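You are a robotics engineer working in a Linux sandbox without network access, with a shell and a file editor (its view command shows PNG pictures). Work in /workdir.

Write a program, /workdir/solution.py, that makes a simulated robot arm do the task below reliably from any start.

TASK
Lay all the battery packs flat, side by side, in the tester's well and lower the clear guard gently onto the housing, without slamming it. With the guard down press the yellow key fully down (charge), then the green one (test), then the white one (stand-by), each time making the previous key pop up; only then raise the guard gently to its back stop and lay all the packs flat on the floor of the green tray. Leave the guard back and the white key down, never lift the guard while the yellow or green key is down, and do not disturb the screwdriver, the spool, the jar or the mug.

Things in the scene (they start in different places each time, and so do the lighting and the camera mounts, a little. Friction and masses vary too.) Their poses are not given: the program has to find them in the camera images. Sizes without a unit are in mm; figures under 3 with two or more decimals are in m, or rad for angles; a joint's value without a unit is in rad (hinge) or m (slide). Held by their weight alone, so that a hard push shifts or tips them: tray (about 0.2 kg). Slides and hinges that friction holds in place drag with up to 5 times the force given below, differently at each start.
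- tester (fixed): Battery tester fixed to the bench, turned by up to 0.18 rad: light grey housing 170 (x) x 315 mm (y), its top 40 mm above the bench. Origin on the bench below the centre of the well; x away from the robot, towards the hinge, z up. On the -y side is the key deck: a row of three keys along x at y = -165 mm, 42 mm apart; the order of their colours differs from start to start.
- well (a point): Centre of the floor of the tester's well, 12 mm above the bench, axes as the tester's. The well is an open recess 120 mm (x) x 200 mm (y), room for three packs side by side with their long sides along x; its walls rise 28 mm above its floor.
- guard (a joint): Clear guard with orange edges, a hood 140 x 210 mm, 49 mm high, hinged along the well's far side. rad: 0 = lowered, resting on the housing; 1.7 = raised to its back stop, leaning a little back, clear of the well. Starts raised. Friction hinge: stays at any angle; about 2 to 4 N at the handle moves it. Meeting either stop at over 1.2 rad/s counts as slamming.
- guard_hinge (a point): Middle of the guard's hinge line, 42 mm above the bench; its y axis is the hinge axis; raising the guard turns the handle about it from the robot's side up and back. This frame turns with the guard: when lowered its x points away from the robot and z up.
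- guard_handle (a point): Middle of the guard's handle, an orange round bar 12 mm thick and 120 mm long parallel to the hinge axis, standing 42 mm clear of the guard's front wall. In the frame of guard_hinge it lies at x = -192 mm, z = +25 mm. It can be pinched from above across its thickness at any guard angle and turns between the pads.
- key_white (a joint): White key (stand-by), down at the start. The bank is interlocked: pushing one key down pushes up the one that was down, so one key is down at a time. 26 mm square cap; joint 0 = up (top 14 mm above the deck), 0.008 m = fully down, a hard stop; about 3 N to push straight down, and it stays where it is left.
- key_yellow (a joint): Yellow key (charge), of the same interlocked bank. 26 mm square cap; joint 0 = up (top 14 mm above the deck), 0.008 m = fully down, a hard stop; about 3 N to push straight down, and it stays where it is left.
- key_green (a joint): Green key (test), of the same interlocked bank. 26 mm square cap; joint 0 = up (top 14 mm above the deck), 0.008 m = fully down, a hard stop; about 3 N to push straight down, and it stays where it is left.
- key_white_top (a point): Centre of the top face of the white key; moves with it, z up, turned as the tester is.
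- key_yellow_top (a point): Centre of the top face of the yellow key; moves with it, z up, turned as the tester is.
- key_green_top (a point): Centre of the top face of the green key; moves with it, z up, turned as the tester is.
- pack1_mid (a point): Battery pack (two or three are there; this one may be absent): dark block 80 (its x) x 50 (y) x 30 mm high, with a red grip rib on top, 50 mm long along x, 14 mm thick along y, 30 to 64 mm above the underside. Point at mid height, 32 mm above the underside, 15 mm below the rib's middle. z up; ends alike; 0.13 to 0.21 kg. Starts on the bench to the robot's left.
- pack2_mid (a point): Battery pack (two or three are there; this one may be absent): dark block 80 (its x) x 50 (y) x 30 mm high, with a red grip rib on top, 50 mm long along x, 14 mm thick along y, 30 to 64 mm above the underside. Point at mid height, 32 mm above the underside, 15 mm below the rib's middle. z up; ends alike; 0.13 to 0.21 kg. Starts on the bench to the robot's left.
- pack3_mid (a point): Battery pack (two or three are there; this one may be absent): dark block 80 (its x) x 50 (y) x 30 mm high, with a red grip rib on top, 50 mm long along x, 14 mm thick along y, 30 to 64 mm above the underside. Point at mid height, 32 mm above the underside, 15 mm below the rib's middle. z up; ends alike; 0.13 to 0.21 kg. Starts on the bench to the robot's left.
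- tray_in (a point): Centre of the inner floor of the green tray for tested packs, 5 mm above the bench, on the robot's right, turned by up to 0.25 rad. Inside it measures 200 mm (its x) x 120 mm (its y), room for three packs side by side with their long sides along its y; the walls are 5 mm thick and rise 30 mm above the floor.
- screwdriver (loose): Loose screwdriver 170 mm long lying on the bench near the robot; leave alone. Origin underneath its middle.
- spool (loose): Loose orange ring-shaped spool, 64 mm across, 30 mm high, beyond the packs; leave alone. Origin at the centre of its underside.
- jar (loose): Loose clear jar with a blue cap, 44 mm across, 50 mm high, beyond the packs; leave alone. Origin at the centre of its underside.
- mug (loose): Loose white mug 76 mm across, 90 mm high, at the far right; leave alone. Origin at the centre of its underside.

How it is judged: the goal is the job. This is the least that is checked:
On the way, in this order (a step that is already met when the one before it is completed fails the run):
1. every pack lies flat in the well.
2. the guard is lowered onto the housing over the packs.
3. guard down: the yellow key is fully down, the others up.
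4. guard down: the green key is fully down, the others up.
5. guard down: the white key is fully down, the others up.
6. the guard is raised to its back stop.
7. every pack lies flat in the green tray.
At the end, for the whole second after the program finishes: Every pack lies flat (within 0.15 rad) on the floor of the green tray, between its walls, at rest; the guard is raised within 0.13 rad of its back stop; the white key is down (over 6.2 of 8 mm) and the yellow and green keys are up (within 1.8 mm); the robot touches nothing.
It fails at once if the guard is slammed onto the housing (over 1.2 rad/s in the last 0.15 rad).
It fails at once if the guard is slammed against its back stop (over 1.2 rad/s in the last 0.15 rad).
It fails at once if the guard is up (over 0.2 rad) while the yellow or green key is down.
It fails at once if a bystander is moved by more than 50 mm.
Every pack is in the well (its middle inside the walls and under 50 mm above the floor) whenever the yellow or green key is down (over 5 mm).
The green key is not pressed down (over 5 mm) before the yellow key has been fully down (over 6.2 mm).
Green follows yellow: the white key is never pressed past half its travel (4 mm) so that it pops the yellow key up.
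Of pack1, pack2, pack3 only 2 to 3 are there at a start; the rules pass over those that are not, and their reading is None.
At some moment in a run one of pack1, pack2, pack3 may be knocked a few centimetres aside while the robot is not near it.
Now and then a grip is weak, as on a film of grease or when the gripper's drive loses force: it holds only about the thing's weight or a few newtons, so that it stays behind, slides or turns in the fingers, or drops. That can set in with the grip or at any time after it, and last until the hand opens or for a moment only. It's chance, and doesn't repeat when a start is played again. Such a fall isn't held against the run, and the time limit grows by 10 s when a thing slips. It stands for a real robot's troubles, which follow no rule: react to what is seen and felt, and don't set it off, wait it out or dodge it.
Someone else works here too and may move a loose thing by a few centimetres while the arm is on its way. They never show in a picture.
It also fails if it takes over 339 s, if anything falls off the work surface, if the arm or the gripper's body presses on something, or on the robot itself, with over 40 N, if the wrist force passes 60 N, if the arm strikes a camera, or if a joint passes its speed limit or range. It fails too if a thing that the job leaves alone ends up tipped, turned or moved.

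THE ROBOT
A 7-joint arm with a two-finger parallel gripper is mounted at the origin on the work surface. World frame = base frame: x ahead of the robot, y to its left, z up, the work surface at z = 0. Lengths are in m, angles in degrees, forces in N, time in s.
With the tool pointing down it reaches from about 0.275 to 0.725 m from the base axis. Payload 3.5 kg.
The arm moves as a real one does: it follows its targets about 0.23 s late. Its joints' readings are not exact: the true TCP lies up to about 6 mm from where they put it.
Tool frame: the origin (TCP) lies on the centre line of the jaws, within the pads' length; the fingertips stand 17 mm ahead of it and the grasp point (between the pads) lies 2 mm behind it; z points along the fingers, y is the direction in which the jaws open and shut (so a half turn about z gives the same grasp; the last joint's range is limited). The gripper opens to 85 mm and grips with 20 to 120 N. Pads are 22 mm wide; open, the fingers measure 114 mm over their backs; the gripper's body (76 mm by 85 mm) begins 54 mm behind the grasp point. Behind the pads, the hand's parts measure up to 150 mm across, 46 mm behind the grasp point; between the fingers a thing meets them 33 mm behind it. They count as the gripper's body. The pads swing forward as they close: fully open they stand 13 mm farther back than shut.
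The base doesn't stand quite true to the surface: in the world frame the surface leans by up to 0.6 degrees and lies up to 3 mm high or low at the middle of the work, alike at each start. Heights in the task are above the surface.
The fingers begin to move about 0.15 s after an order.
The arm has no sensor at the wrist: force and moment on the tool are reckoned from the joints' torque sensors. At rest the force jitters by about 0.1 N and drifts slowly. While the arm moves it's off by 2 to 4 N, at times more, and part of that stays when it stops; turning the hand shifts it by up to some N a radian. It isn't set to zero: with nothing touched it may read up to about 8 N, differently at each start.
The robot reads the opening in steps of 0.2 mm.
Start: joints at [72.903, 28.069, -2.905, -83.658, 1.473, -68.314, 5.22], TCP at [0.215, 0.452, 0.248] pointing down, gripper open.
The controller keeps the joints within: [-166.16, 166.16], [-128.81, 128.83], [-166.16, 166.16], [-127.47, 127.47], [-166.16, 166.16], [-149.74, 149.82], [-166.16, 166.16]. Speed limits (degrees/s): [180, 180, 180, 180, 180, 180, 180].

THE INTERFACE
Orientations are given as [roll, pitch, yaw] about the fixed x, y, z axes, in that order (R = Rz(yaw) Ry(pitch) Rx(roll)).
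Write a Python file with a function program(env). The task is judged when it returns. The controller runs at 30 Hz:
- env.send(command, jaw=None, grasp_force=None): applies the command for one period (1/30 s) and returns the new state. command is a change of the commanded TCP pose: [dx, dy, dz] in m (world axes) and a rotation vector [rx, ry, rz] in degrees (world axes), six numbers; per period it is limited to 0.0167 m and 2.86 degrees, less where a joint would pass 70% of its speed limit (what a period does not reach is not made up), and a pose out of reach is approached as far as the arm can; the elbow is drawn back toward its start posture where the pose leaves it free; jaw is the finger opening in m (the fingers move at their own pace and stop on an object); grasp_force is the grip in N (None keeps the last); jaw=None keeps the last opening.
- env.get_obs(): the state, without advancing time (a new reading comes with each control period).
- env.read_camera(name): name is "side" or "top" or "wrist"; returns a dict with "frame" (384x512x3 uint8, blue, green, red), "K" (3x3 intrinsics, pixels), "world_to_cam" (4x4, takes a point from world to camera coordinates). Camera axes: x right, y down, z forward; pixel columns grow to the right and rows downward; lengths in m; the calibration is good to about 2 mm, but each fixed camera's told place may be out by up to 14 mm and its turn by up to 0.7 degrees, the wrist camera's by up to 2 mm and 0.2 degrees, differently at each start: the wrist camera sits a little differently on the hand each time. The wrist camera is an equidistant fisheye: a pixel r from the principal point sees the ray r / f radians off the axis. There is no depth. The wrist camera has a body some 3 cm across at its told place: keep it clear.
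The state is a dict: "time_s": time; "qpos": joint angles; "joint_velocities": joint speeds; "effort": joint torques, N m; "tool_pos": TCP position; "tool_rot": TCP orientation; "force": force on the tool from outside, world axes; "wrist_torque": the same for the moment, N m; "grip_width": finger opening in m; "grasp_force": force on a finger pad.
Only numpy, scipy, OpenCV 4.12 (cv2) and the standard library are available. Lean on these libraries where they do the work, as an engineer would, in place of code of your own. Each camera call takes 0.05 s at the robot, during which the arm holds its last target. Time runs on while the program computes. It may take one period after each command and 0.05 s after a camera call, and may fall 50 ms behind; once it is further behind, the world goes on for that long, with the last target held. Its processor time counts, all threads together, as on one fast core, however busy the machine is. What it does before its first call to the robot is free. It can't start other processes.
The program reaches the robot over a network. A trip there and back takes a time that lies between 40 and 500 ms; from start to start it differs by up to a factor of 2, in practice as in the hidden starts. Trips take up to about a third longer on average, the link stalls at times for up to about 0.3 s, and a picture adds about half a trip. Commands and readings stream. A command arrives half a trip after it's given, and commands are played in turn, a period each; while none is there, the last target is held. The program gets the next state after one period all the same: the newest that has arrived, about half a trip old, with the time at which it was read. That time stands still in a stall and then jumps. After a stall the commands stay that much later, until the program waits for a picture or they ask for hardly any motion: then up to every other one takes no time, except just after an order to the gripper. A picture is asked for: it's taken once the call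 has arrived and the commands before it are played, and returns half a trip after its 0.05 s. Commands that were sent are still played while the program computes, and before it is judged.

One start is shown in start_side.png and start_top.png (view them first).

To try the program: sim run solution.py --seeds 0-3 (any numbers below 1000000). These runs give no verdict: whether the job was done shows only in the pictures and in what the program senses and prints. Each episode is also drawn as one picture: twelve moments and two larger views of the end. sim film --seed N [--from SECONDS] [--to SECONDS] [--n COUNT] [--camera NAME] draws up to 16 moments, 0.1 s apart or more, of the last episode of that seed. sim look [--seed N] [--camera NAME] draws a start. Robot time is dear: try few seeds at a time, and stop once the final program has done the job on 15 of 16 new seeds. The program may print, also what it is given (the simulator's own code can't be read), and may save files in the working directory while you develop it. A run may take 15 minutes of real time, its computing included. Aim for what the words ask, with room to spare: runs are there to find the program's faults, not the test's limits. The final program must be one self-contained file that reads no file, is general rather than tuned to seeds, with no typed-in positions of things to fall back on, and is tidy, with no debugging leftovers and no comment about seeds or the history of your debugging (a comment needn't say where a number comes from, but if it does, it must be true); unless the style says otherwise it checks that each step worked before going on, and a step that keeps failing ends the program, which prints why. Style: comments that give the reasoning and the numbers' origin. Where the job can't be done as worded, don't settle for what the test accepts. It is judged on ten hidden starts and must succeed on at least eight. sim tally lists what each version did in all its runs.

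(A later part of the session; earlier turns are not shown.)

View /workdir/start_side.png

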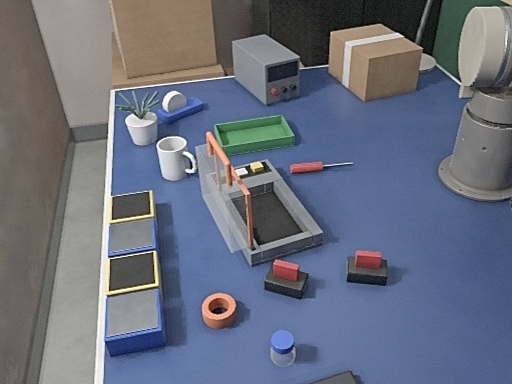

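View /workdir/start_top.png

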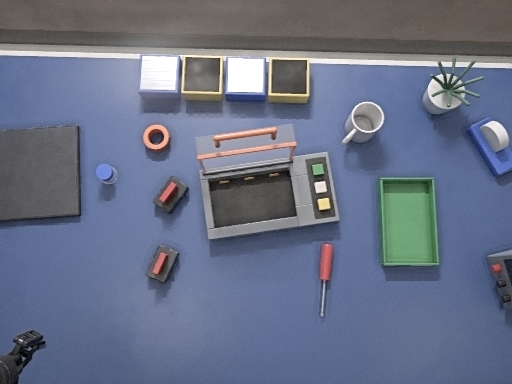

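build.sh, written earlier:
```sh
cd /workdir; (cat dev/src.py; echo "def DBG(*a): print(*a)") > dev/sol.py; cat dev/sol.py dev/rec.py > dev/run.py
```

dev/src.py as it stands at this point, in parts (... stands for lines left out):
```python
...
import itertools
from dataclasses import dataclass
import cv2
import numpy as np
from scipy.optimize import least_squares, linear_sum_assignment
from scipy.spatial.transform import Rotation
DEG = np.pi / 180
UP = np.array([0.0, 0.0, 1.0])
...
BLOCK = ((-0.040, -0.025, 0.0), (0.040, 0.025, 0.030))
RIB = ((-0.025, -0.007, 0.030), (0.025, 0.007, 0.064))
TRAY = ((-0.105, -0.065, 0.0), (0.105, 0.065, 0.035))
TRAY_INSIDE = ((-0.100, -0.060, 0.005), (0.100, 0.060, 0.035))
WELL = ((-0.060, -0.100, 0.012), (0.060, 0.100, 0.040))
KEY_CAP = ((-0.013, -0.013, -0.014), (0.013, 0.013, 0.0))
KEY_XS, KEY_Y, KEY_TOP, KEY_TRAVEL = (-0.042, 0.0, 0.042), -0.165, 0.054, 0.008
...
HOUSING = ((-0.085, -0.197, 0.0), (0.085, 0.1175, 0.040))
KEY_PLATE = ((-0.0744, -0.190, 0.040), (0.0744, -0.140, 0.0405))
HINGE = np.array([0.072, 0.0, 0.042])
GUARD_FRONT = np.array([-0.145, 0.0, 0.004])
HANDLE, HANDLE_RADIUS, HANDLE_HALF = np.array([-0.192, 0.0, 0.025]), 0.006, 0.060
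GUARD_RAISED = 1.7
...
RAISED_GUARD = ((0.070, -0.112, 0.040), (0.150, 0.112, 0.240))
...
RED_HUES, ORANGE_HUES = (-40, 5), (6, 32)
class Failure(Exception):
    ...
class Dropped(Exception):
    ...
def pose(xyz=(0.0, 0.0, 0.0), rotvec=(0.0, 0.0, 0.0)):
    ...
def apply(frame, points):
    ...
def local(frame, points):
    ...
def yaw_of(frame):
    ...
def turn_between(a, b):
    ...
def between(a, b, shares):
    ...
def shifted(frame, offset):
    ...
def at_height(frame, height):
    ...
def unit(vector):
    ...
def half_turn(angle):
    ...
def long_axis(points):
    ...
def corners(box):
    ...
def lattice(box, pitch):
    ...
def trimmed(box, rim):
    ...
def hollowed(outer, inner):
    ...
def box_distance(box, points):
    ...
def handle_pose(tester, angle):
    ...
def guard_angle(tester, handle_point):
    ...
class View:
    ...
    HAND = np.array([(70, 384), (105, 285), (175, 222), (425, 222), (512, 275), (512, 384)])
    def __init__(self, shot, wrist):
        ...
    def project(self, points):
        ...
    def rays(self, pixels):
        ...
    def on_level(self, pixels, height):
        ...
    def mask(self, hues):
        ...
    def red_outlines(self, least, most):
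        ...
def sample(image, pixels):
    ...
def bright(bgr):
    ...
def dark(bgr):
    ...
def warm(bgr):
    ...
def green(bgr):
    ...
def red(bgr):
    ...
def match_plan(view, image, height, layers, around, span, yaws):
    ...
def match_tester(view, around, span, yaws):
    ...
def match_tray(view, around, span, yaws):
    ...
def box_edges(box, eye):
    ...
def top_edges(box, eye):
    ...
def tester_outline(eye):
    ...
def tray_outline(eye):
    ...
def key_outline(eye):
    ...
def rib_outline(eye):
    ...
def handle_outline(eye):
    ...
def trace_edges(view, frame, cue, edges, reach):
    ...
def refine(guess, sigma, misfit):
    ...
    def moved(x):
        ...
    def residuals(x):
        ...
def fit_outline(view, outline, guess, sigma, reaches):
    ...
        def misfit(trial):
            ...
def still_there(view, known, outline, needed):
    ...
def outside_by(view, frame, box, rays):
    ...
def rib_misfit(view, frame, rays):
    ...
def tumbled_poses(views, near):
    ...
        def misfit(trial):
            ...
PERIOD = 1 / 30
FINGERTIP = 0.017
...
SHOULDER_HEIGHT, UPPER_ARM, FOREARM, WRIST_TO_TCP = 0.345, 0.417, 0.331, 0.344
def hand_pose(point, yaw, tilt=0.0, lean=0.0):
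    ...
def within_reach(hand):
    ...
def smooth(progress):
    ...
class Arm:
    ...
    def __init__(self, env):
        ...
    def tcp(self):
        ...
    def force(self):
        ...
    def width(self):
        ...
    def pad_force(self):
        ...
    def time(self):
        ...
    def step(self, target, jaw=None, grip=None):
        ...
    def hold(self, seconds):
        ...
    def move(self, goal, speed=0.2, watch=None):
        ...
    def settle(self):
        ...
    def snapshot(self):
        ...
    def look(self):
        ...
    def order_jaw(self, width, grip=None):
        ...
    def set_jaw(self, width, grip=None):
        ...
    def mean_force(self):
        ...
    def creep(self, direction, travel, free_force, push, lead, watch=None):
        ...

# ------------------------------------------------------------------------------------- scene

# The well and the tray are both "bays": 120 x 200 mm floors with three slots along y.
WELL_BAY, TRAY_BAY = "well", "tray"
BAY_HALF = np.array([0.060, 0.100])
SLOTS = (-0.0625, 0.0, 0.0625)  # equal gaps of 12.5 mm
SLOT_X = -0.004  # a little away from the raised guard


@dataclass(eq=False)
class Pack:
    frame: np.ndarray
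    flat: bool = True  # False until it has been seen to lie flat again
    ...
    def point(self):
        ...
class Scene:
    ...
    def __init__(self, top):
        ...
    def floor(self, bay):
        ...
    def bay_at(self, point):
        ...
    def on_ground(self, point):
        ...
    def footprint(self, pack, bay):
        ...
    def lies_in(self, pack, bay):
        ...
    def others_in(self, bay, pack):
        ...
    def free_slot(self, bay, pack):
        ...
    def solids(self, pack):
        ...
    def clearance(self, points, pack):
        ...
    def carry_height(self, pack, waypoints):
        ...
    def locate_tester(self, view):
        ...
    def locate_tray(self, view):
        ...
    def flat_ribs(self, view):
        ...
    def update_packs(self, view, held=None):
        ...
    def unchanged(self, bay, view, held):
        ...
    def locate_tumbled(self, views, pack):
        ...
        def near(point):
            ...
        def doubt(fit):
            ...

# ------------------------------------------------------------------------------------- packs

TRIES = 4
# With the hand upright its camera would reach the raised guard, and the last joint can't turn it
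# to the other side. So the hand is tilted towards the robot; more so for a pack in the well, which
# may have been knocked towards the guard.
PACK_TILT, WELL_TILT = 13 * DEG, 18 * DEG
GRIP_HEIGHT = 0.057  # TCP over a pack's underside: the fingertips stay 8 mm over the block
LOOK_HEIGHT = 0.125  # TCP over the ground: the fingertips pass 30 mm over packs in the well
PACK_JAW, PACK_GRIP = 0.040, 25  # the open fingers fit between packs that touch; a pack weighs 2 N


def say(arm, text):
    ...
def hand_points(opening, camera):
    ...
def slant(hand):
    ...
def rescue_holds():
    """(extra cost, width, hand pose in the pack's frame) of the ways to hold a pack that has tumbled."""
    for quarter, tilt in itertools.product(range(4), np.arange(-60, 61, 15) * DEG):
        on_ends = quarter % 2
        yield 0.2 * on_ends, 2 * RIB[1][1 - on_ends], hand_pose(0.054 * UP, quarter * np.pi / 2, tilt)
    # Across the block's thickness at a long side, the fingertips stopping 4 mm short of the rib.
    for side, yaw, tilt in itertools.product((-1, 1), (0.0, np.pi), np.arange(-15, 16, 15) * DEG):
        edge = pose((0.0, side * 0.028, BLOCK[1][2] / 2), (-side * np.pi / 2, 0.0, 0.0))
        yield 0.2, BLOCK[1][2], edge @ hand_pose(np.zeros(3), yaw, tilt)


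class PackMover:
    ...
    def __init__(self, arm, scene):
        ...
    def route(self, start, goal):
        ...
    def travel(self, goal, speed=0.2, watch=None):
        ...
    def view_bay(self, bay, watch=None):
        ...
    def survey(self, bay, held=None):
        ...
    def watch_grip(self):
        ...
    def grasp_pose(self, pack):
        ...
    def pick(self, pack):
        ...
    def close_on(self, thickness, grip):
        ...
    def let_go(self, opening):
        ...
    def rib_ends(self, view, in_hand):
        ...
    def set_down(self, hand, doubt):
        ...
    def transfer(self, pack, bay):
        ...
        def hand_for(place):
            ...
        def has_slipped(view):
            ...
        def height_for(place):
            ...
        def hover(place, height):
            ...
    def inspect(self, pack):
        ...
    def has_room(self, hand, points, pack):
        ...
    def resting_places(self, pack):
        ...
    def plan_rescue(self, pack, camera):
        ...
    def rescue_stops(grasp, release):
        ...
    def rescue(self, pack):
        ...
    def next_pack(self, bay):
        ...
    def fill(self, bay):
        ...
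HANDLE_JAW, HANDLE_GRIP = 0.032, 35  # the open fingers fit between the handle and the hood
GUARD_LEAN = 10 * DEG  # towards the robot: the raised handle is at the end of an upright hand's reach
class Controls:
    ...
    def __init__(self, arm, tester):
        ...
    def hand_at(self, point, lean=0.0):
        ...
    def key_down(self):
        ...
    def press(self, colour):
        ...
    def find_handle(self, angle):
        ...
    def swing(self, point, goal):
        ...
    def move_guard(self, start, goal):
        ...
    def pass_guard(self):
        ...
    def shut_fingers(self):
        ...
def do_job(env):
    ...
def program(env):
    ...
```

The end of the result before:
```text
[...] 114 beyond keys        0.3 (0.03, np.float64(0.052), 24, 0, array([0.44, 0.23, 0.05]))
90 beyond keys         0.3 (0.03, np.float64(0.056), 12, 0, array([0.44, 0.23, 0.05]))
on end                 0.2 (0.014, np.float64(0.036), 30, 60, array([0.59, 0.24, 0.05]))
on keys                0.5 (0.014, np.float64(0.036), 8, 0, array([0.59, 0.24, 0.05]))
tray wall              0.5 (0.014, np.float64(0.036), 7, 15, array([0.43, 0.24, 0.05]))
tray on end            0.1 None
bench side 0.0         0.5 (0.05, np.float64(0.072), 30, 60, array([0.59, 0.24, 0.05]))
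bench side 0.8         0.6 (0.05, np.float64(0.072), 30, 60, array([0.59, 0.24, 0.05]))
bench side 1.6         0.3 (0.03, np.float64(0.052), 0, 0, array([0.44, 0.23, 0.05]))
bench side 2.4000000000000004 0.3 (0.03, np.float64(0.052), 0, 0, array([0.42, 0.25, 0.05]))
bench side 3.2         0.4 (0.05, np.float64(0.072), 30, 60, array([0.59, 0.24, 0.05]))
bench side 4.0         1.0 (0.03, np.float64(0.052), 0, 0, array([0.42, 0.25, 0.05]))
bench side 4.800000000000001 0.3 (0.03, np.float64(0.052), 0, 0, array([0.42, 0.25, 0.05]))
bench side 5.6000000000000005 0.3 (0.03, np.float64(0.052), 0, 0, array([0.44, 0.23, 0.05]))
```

```bash
cd /workdir; cat >> dev/t4.py <<'E'
print()
tip=pose(FINGERTIP*UP)
for n,T,O in [cases[0],cases[2],cases[13]]:
    s.packs[0].frame=T; s.packs[1].frame=O; print(n)
    for (extra,width,held),askew in itertools.product(rescue_holds(),np.arange(-2,3)*12*DEG):
        g=T@held@tip@pose(rotvec=(askew,0,0))@np.linalg.inv(tip)
        if slant(g)>32*DEG or not within_reach(g): continue
        f,r=(apply(g,p) for p in hand_points(width+.022+.02*abs(askew),cam))
        cf,cr=s.clearance(f,s.packs[0]),s.clearance(r,s.packs[0])
        print(width,round(askew/DEG),round(slant(g)/DEG),g[:3,0],round(cf.min()*1000,1),local(W,f[cf.argmin()]),round(cr.min()*1000,1),local(W,r[cr.argmin()]))
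E
python3 dev/t4.py | tail -n +24
```

```text

114 well, neighbour
0.03 0 28 [ 0.95 -0.22 -0.23] 16.1 [-0.01 -0.02  0.05] -29.5 [ 0.12 -0.02  0.13]
0.03 12 19 [ 0.95 -0.22 -0.23] 15.4 [-0.02 -0.02  0.04] -29.7 [ 0.12 -0.04  0.14]
0.03 24 14 [ 0.95 -0.22 -0.23] 9.4 [-0.   -0.1   0.05] -31.4 [ 0.12 -0.07  0.15]
0.03 0 24 [ 0.99 -0.12  0.  ] 16.1 [-0.01 -0.02  0.05] -26.0 [0.1  0.04 0.18]
0.03 12 12 [ 0.99 -0.12  0.  ] 16.4 [-0.   -0.02  0.04] -26.0 [ 0.1  -0.03  0.17]
0.03 24 0 [ 0.99 -0.12  0.  ] 11.0 [-0.01 -0.1   0.05] -26.0 [ 0.1  -0.06  0.21]
0.03 0 28 [ 0.97 -0.01  0.24] 16.1 [ 0.   -0.02  0.05] -6.6 [-0.02  0.02  0.07]
0.03 12 19 [ 0.97 -0.01  0.24] 15.4 [ 0.01 -0.02  0.04] 5.1 [ 0.06 -0.02  0.19]
0.03 24 14 [ 0.97 -0.01  0.24] 9.4 [-0.01 -0.1   0.05] 3.4 [ 0.07 -0.05  0.2 ]
0.03 0 28 [-0.97  0.01 -0.24] 16.1 [ 0.   -0.02  0.05] -6.6 [-0.02  0.02  0.07]
90 well
0.05 0 30 [ 0.1   0.86 -0.5 ] 4.8 [-0.04 -0.03  0.02] -2.1 [0.01 0.01 0.07]
0.05 0 30 [-0.1  -0.86  0.5 ] 4.8 [-0.05 -0.03  0.02] -2.1 [-0.02  0.01  0.07]
0.03 -24 28 [ 0.96 -0.11 -0.26] 11.2 [ 0.   -0.02  0.05] -36.7 [0.11 0.01 0.12]
0.03 -12 19 [ 0.96 -0.11 -0.26] 11.4 [ 0.   -0.1   0.05] -32.4 [ 0.12 -0.01  0.13]
0.03 0 15 [ 0.96 -0.11 -0.26] 5.7 [ 0.   -0.1   0.05] -29.5 [ 0.12 -0.03  0.14]
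0.03 12 19 [ 0.96 -0.11 -0.26] -2.9 [-0.   -0.12  0.04] -27.9 [ 0.12 -0.06  0.15]
0.03 24 28 [ 0.96 -0.11 -0.26] -12.0 [-0.   -0.12  0.03] -24.5 [ 0.12 -0.09  0.15]
0.03 -24 24 [ 0.99 -0.12  0.  ] 12.5 [-0.   -0.02  0.05] -26.0 [0.1  0.03 0.18]
0.03 -12 12 [ 0.99 -0.12  0.  ] 13.8 [-0.02 -0.1   0.05] -26.0 [ 0.1  -0.04  0.17]
0.03 0 0 [ 0.99 -0.12  0.  ] 8.0 [-0.01 -0.11  0.05] -26.0 [ 0.1  -0.03  0.21]
0.03 12 12 [ 0.99 -0.12  0.  ] -1.0 [-0.02 -0.12  0.04] -26.0 [ 0.1  -0.06  0.18]
0.03 24 24 [ 0.99 -0.12  0.  ] -10.4 [-0.01 -0.12  0.03] -24.5 [ 0.1  -0.09  0.18]
0.03 -24 28 [ 0.96 -0.11  0.26] 11.2 [-0.01 -0.02  0.05] -6.9 [-0.01  0.01  0.07]
0.03 -12 19 [ 0.96 -0.11  0.26] 11.4 [-0.01 -0.1   0.05] 2.4 [ 0.07 -0.01  0.18]
0.03 0 15 [ 0.96 -0.11  0.26] 5.7 [-0.01 -0.1   0.05] 5.4 [ 0.06 -0.03  0.2 ]
0.03 12 19 [ 0.96 -0.11  0.26] -2.9 [-0.01 -0.12  0.04] 5.1 [ 0.06 -0.09  0.19]
0.03 24 28 [ 0.96 -0.11  0.26] -12.0 [-0.01 -0.12  0.03] 7.0 [ 0.06 -0.09  0.2 ]
0.03 -24 28 [-0.96  0.11 -0.26] -12.0 [-0.01 -0.12  0.03] 9.3 [-0.02 -0.16  0.06]
0.03 12 19 [-0.96  0.11 -0.26] 11.4 [-0.01 -0.1   0.05] 2.5 [-0.03  0.    0.08]
0.03 24 28 [-0.96  0.11 -0.26] 11.2 [-0.01 -0.02  0.05] -6.9 [0.   0.01 0.07]
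tray on end
```

```bash
cd /workdir; sed -i 's/(0.0, np.pi), np.arange(-15, 16, 15) \* DEG/(0.0, np.pi), np.arange(-22, 23, 11) * DEG/; s/^PACK_TILT, WELL_TILT = 13 \* DEG, 18 \* DEG/PACK_TILT, WELL_TILT = 15 * DEG, 19 * DEG/; s/^SLOT_X = -0.004/SLOT_X = -0.005/; s/the fingertips stopping 4 mm short of the rib/the fingertips stopping just short of the rib/' dev/src.py; sh dev/build.sh; python3 dev/t4.py | head -8
mk(){ (cat dev/sol.py dev/drop.py | sed "s/st\['n'\]=7/st['n']=12/"; echo "DROPS=$2; TRAYTOO=$3"; cat dev/rec.py) > dev/$1.py; }
mk d1 "[0.135,0.10]" False; mk d2 "[-0.085]" True
sim run dev/d1.py --seeds 3 > data/o1.txt 2>&1 & sim run dev/d2.py --seeds 2 > data/o2.txt 2>&1; wait; grep -v -e blob -e again -e "second look T" -e "in hand" data/o1.txt data/o2.txt -h
```

```text
tester [579.2  38.3  -1. ] [-0.06 -0.16 -6.69] 0.67 364
114 well, neighbour    0.3 (0.03, np.float64(0.06), 20, 22, array([0.59, 0.26, 0.05]))
114 well from +y       0.3 (0.03, np.float64(0.052), 32, 22, array([0.6 , 0.23, 0.05]))
90 well                0.2 None
lean well              0.6 (0.05, np.float64(0.076), 22, 15, array([0.59, 0.24, 0.05]))
lean well +y           0.4 (0.05, np.float64(0.076), 22, 15, array([0.59, 0.24, 0.05]))
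lean outside           0.4 (0.05, np.float64(0.072), 20, 30, array([0.59, 0.24, 0.05]))
side outside           0.4 (0.03, np.float64(0.056), 12, 0, array([0.42, 0.25, 0.05]))
seed 3: ran (276.62 s, 10.95 s of it while the program computed)
  peaks (forces smoothed over 0.04 s; joint_speed as a share of its limit): {'wrist_N': 12.6, 'joint_speed': 0.47}; upsets: ['pack1 was moved 25 mm at 1.3 s']
  printed:
    REC /workdir/data/run_99447.pkl
       resync [1.3 0.2 4.2] [  17.   29.  -16. -107.   15.  -30.  -12.]
    tester [ 5.634e+02  1.690e+01 -2.000e-01] [-0.03  0.16  1.18] 0.70 321
       grip 0.0136 26.5
    INDUCED DROP at 0.135
      13.5 s  the pack has slipped out of the fingers
          fit 0.45 7.33 [563.  63.  42.] [-0.08 -0.91 -0.41] [ 1.   -0.06 -0.07]
          fit 0.50 7.36 [561.  63.  42.] [-0.05 -0.91 -0.41] [ 1.   -0.05 -0.01]
          fit 0.50 7.37 [561.  63.  42.] [-0.05 -0.91 -0.41] [ 1.   -0.05 -0.01]
          fit 1.24 10.18 [557.  -1. -10.] [-0.01  0.32  0.95] [ 1.   -0.04  0.02]
          fit 1.25 10.21 [558.  -1. -10.] [-0.02  0.31  0.95] [ 1.   -0.04  0.04]
          fit 1.24 10.24 [558.  -1. -10.] [-0.01  0.31  0.95] [ 1.   -0.04  0.02]
      17.4 s  a pack lies askew, tipped by 114 degrees
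       plan 0.03 [0.563 0.038 0.061] z [ 0.34  0.36 -0.87] x [ 0.94 -0.21  0.28] -> [0.588 0.22  0.053] z [ 0.32  0.19 -0.93] x [0.8  0.46 0.37]
       grip 0.0290 49.7
       put True -0.9
          fit 0.89 8.06 [579. 235.  23.] [ 0.5  -0.86  0.07] [ 0.87  0.5  -0.01]
          fit 0.90 8.06 [579. 235.  23.] [ 0.5  -0.86  0.06] [ 0.86  0.5  -0.02]
          fit 0.94 8.10 [578. 235.  23.] [ 0.51 -0.86  0.07] [0.85 0.52 0.14]
          fit 0.94 8.10 [578. 235.  22.] [ 0.51 -0.86  0.07] [0.84 0.52 0.14]
          fit 1.11 9.57 [620. 163.   3.] [-0.38  0.63  0.67] [0.86 0.51 0.01]
      41.0 s  a pack lies askew, tipped by 86 degrees
       plan 0.03 [0.585 0.224 0.052] z [ 0.03 -0.06 -1.  ] x [ 0.87  0.5  -0.01] -> [0.588 0.22  0.053] z [ 0. -0. -1.] x [0.87 0.5  0.  ]
       grip 0.0289 50.6
       put True 0.3
          fit 0.90 8.06 [579. 238.  23.] [ 0.49 -0.87  0.06] [ 0.87  0.49 -0.01]
          fit 0.90 8.07 [579. 238.  23.] [ 0.5  -0.87  0.06] [ 0.87  0.5  -0.04]
          fit 0.94 8.11 [578. 238.  23.] [ 0.5  -0.86  0.06] [0.85 0.51 0.13]
          fit 0.95 8.12 [578. 238.  23.] [ 0.5  -0.86  0.06] [0.85 0.51 0.13]
          fit 1.14 9.62 [620. 166.   3.] [-0.38  0.63  0.67] [0.87 0.5  0.02]
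      61.9 s  a pack lies askew, tipped by 87 degrees
       plan 0.03 [0.586 0.227 0.052] z [ 0.02 -0.06 -1.  ] x [ 0.87  0.49 -0.01] -> [0.588 0.22  0.053] z [ 0. -0. -1.] x [0.87 0.5  0.  ]
       grip 0.0289 50.4
       put True 3.1
          fit 0.88 8.04 [580. 234.  23.] [ 0.5  -0.86  0.06] [ 0.87  0.5  -0.  ]
          fit 0.88 8.04 [580. 234.  22.] [ 0.5  -0.86  0.06] [ 0.87  0.5  -0.  ]
          fit 0.92 8.08 [580. 234.  22.] [ 0.51 -0.86  0.06] [0.85 0.51 0.13]
          fit 0.92 8.08 [580. 234.  22.] [ 0.51 -0.86  0.07] [0.85 0.51 0.13]
          fit 1.14 9.65 [622. 163.   3.] [-0.39  0.63  0.67] [0.86 0.51 0.03]
      81.8 s  a pack lies askew, tipped by 87 degrees
       plan 0.03 [0.587 0.223 0.051] z [ 0.03 -0.05 -1.  ] x [ 0.87  0.5  -0.  ] -> [0.588 0.22  0.053] z [ 0. -0. -1.] x [0.87 0.5  0.  ]
       grip 0.0289 50.6
       put True 0.0
          fit 0.83 8.00 [579. 237.  23.] [ 0.5  -0.86  0.07] [ 0.87  0.5  -0.02]
          fit 0.84 8.00 [578. 237.  23.] [ 0.5  -0.86  0.06] [ 0.86  0.5  -0.02]
          fit 0.89 8.05 [578. 237.  23.] [ 0.51 -0.86  0.07] [0.85 0.52 0.13]
          fit 0.89 8.06 [578. 237.  23.] [ 0.51 -0.86  0.07] [0.84 0.52 0.13]
          fit 1.11 9.57 [621. 166.   3.] [-0.4   0.63  0.67] [0.86 0.51 0.03]
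     102.4 s  a pack lies askew, tipped by 86 degrees
       plan 0.03 [0.586 0.226 0.052] z [ 0.02 -0.07 -1.  ] x [ 0.87  0.5  -0.02] -> [0.588 0.22  0.053] z [ 0. -0. -1.] x [0.87 0.5  0.  ]
       grip 0.0289 50.5
       put True 0.8
          fit 0.87 8.03 [579. 237.  23.] [ 0.49 -0.87  0.07] [ 0.87  0.49 -0.  ]
          fit 0.87 8.03 [579. 237.  23.] [ 0.49 -0.87  0.06] [ 0.87  0.49 -0.  ]
          fit 0.90 8.06 [579. 237.  23.] [ 0.5  -0.86  0.07] [0.85 0.5  0.12]
          fit 0.90 8.06 [578. 237.  23.] [ 0.51 -0.86  0.07] [0.85 0.51 0.12]
          fit 1.06 9.56 [620. 165.   3.] [-0.39  0.63  0.67] [0.86 0.5  0.03]
     123.0 s  a pack lies askew, tipped by 86 degrees
       plan 0.03 [0.586 0.226 0.052] z [ 0.03 -0.06 -1.  ] x [ 0.87  0.49 -0.  ] -> [0.588 0.22  0.053] z [ 0. -0. -1.] x [0.87 0.5  0.  ]
       grip 0.0287 50.3
     130.0 s  the pack has slipped out of the fingers
          fit 0.86 8.01 [578. 239.  22.] [ 0.49 -0.87  0.07] [ 0.87  0.49 -0.01]
          fit 0.86 8.01 [578. 239.  23.] [ 0.49 -0.87  0.06] [ 0.87  0.49 -0.01]
          fit 0.92 8.07 [578. 239.  22.] [ 0.5  -0.86  0.07] [0.85 0.51 0.12]
          fit 0.92 8.08 [578. 239.  22.] [ 0.5  -0.86  0.07] [0.85 0.51 0.13]
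          fit 0.92 8.09 [578. 239.  22.] [ 0.5  -0.86  0.07] [0.85 0.51 0.13]
          fit 1.14 9.63 [619. 167.   3.] [-0.39  0.63  0.67] [0.87 0.5  0.03]
     134.2 s  a pack lies askew, tipped by 86 degrees
       plan 0.03 [0.585 0.228 0.051] z [ 0.02 -0.06 -1.  ] x [ 0.87  0.49 -0.01] -> [0.588 0.22  0.053] z [ 0. -0. -1.] x [0.87 0.5  0.  ]
       grip 0.0289 50.9
       put True -0.2
          fit 0.92 8.08 [578. 238.  23.] [ 0.49 -0.87  0.06] [ 0.87  0.49 -0.01]
          fit 0.92 8.08 [578. 238.  23.] [ 0.49 -0.87  0.06] [ 0.87  0.49 -0.01]
          fit 0.97 8.13 [578. 237.  23.] [ 0.51 -0.86  0.06] [0.85 0.51 0.12]
          fit 0.97 8.14 [578. 237.  23.] [ 0.51 -0.86  0.06] [0.85 0.51 0.12]
          fit 1.13 9.63 [620. 166.   3.] [-0.39  0.63  0.68] [0.86 0.51 0.03]
     155.1 s  a pack lies askew, tipped by 87 degrees
       plan 0.03 [0.585 0.226 0.052] z [ 0.02 -0.05 -1.  ] x [ 0.87  0.49 -0.01] -> [0.588 0.22  0.053] z [ 0. -0. -1.] x [0.87 0.5  0.  ]
       grip 0.0287 50.6
       put True 0.6
          fit 0.87 8.03 [579. 237.  23.] [ 0.5  -0.86  0.06] [ 0.87  0.5  -0.01]
          fit 0.87 8.03 [579. 237.  23.] [ 0.5  -0.86  0.06] [ 0.87  0.5  -0.01]
          fit 0.91 8.06 [578. 237.  23.] [ 0.51 -0.86  0.06] [0.85 0.51 0.14]
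          fit 0.91 8.06 [578. 237.  23.] [ 0.51 -0.86  0.06] [0.85 0.51 0.14]
          fit 1.11 9.56 [620. 166.   3.] [-0.38  0.63  0.67] [0.86 0.5  0.02]
     175.6 s  a pack lies askew, tipped by 87 degrees
       plan 0.03 [0.585 0.226 0.052] z [ 0.02 -0.06 -1.  ] x [ 0.87  0.5  -0.01] -> [0.588 0.22  0.053] z [ 0. -0. -1.] x [0.87 0.5  0.  ]
       grip 0.0289 50.4
       put True 0.6
          fit 0.85 8.01 [578. 237.  23.] [ 0.5  -0.87  0.07] [ 0.87  0.5  -0.01]
          fit 0.86 8.04 [578. 237.  23.] [ 0.5  -0.87  0.07] [ 0.87  0.49 -0.07]
          fit 0.89 8.05 [578. 237.  23.] [ 0.51 -0.86  0.07] [0.85 0.51 0.13]
          fit 0.89 8.06 [578. 237.  23.] [ 0.51 -0.86  0.07] [0.85 0.51 0.13]
          fit 1.06 9.52 [620. 166.   3.] [-0.38  0.64  0.67] [0.86 0.5  0.02]
     196.2 s  a pack lies askew, tipped by 86 degrees
       plan 0.03 [0.585 0.226 0.052] z [ 0.03 -0.06 -1.  ] x [ 0.87  0.5  -0.01] -> [0.588 0.22  0.053] z [ 0. -0. -1.] x [0.87 0.5  0.  ]
       grip 0.0289 50.4
       put True 0.4
          fit 0.91 8.07 [579. 238.  23.] [ 0.49 -0.87  0.06] [ 0.87  0.49 -0.02]
          fit 0.91 8.07 [579. 238.  23.] [ 0.49 -0.87  0.06] [ 0.87  0.49 -0.02]
          fit 0.96 8.12 [578. 237.  23.] [ 0.51 -0.86  0.06] [0.85 0.51 0.14]
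          fit 0.96 8.13 [578. 237.  23.] [ 0.51 -0.86  0.06] [0.85 0.51 0.14]
          fit 1.15 9.64 [620. 166.   3.] [-0.39  0.63  0.68] [0.86 0.5  0.02]
     216.8 s  a pack lies askew, tipped by 87 degrees
       plan 0.03 [0.586 0.226 0.052] z [ 0.01 -0.06 -1.  ] x [ 0.87  0.49 -0.02] -> [0.588 0.22  0.053] z [ 0. -0. -1.] x [0.87 0.5  0.  ]
       grip 0.0289 50.5
       put True 0.7
          fit 0.87 8.04 [579. 236.  23.] [ 0.5  -0.87  0.06] [ 0.87  0.5  -0.01]
          fit 0.87 8.04 [579. 237.  23.] [ 0.5  -0.87  0.06] [ 0.87  0.5  -0.01]
          fit 0.92 8.08 [579. 236.  23.] [ 0.5  -0.86  0.06] [0.85 0.51 0.13]
          fit 0.92 8.08 [579. 236.  22.] [ 0.5  -0.86  0.07] [0.85 0.51 0.13]
          fit 1.13 9.60 [620. 165.   3.] [-0.38  0.63  0.67] [0.87 0.5  0.02]
     237.4 s  a pack lies askew, tipped by 86 degrees
       plan 0.03 [0.586 0.225 0.052] z [ 0.02 -0.06 -1.  ] x [ 0.87  0.5  -0.01] -> [0.588 0.22  0.053] z [ 0. -0. -1.] x [0.87 0.5  0.  ]
       grip 0.0289 50.6
       put True 0.2
          fit 0.87 8.04 [578. 237.  23.] [ 0.5  -0.86  0.06] [ 0.87  0.5  -0.  ]
          fit 0.87 8.04 [578. 237.  23.] [ 0.5  -0.87  0.06] [ 0.87  0.5  -0.  ]
          fit 0.90 8.06 [578. 237.  23.] [ 0.51 -0.86  0.07] [0.85 0.51 0.14]
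          fit 0.90 8.06 [578. 237.  23.] [ 0.51 -0.86  0.07] [0.85 0.51 0.14]
          fit 1.07 9.56 [620. 166.   3.] [-0.39  0.64  0.67] [0.86 0.5  0.02]
     257.9 s  a pack lies askew, tipped by 86 degrees
       plan 0.03 [0.585 0.226 0.052] z [ 0.03 -0.06 -1.  ] x [ 0.87  0.5  -0.  ] -> [0.588 0.22  0.053] z [ 0. -0. -1.] x [0.87 0.5  0.  ]
       grip 0.0289 50.4
       put True 0.3
    Stopped: the packs could not all be laid in the well
seed 3 drawn, picture: /workdir/pics/film_59_3.png
1 run
seed 2: ran (77.54 s, 1.32 s of it while the program computed)
  peaks (forces smoothed over 0.04 s; joint_speed as a share of its limit): {'wrist_N': 10.44, 'joint_speed': 0.45}; upsets: ['pack1 was moved 19 mm at 5.7 s', 'pack2 knocked at 61.3 s']
  printed:
    REC /workdir/data/run_63503.pkl
       resync [1.3 0.1 4.2] [  26.   33.  -19. -103.   11.  -30.    9.]
    tester [579.2  38.4  -0.9] [-0.08 -0.13 -6.74] 0.66 358
       grip 0.0138 12.0
      11.4 s  the pack has slipped out of the fingers
       grip 0.0134 30.5
      21.6 s  the pack has slipped out of the fingers
       grip 0.0134 30.7
       put True -1.5
      41.8 s  laid a pack down: well
       grip 0.0134 28.0
       put True -0.5
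      58.5 s  laid a pack down: well
      60.1 s  all 2 packs lie flat in the well
    tray [ 503.3 -333.3   -1.8] [-0.04 -0.03  5.03] 0.93 168
       grip 0.0134 30.2
    INDUCED DROP at -0.085
      71.0 s  the pack has slipped out of the fingers
          fit 1.94 17.42 [ 406. -202.  -26.] [0.54 0.49 0.68] [-0.8   0.55  0.24]
          fit 1.88 20.94 [ 442. -170.  -38.] [-0.19 -0.15  0.97] [ 0.88 -0.46  0.1 ]
          fit 1.85 21.34 [ 440. -170.  -39.] [-0.16 -0.16  0.97] [-0.88  0.46 -0.07]
          fit 1.83 21.60 [ 437. -169.  -40.] [-0.1  -0.19  0.98] [ 0.88 -0.48 -0.  ]
          fit 1.91 21.78 [ 428. -163.  -39.] [ 0.09 -0.31  0.95] [ 0.86 -0.45 -0.23]
          fit 1.95 22.93 [ 436. -166.  -42.] [-0.08 -0.24  0.97] [ 0.89 -0.46 -0.04]
      75.0 s  a pack lies askew, tipped by 47 degrees
    Stopped: a fallen pack lies where the hand cannot take it
seed 2 drawn, picture: /workdir/pics/film_58_2.png
1 run
```

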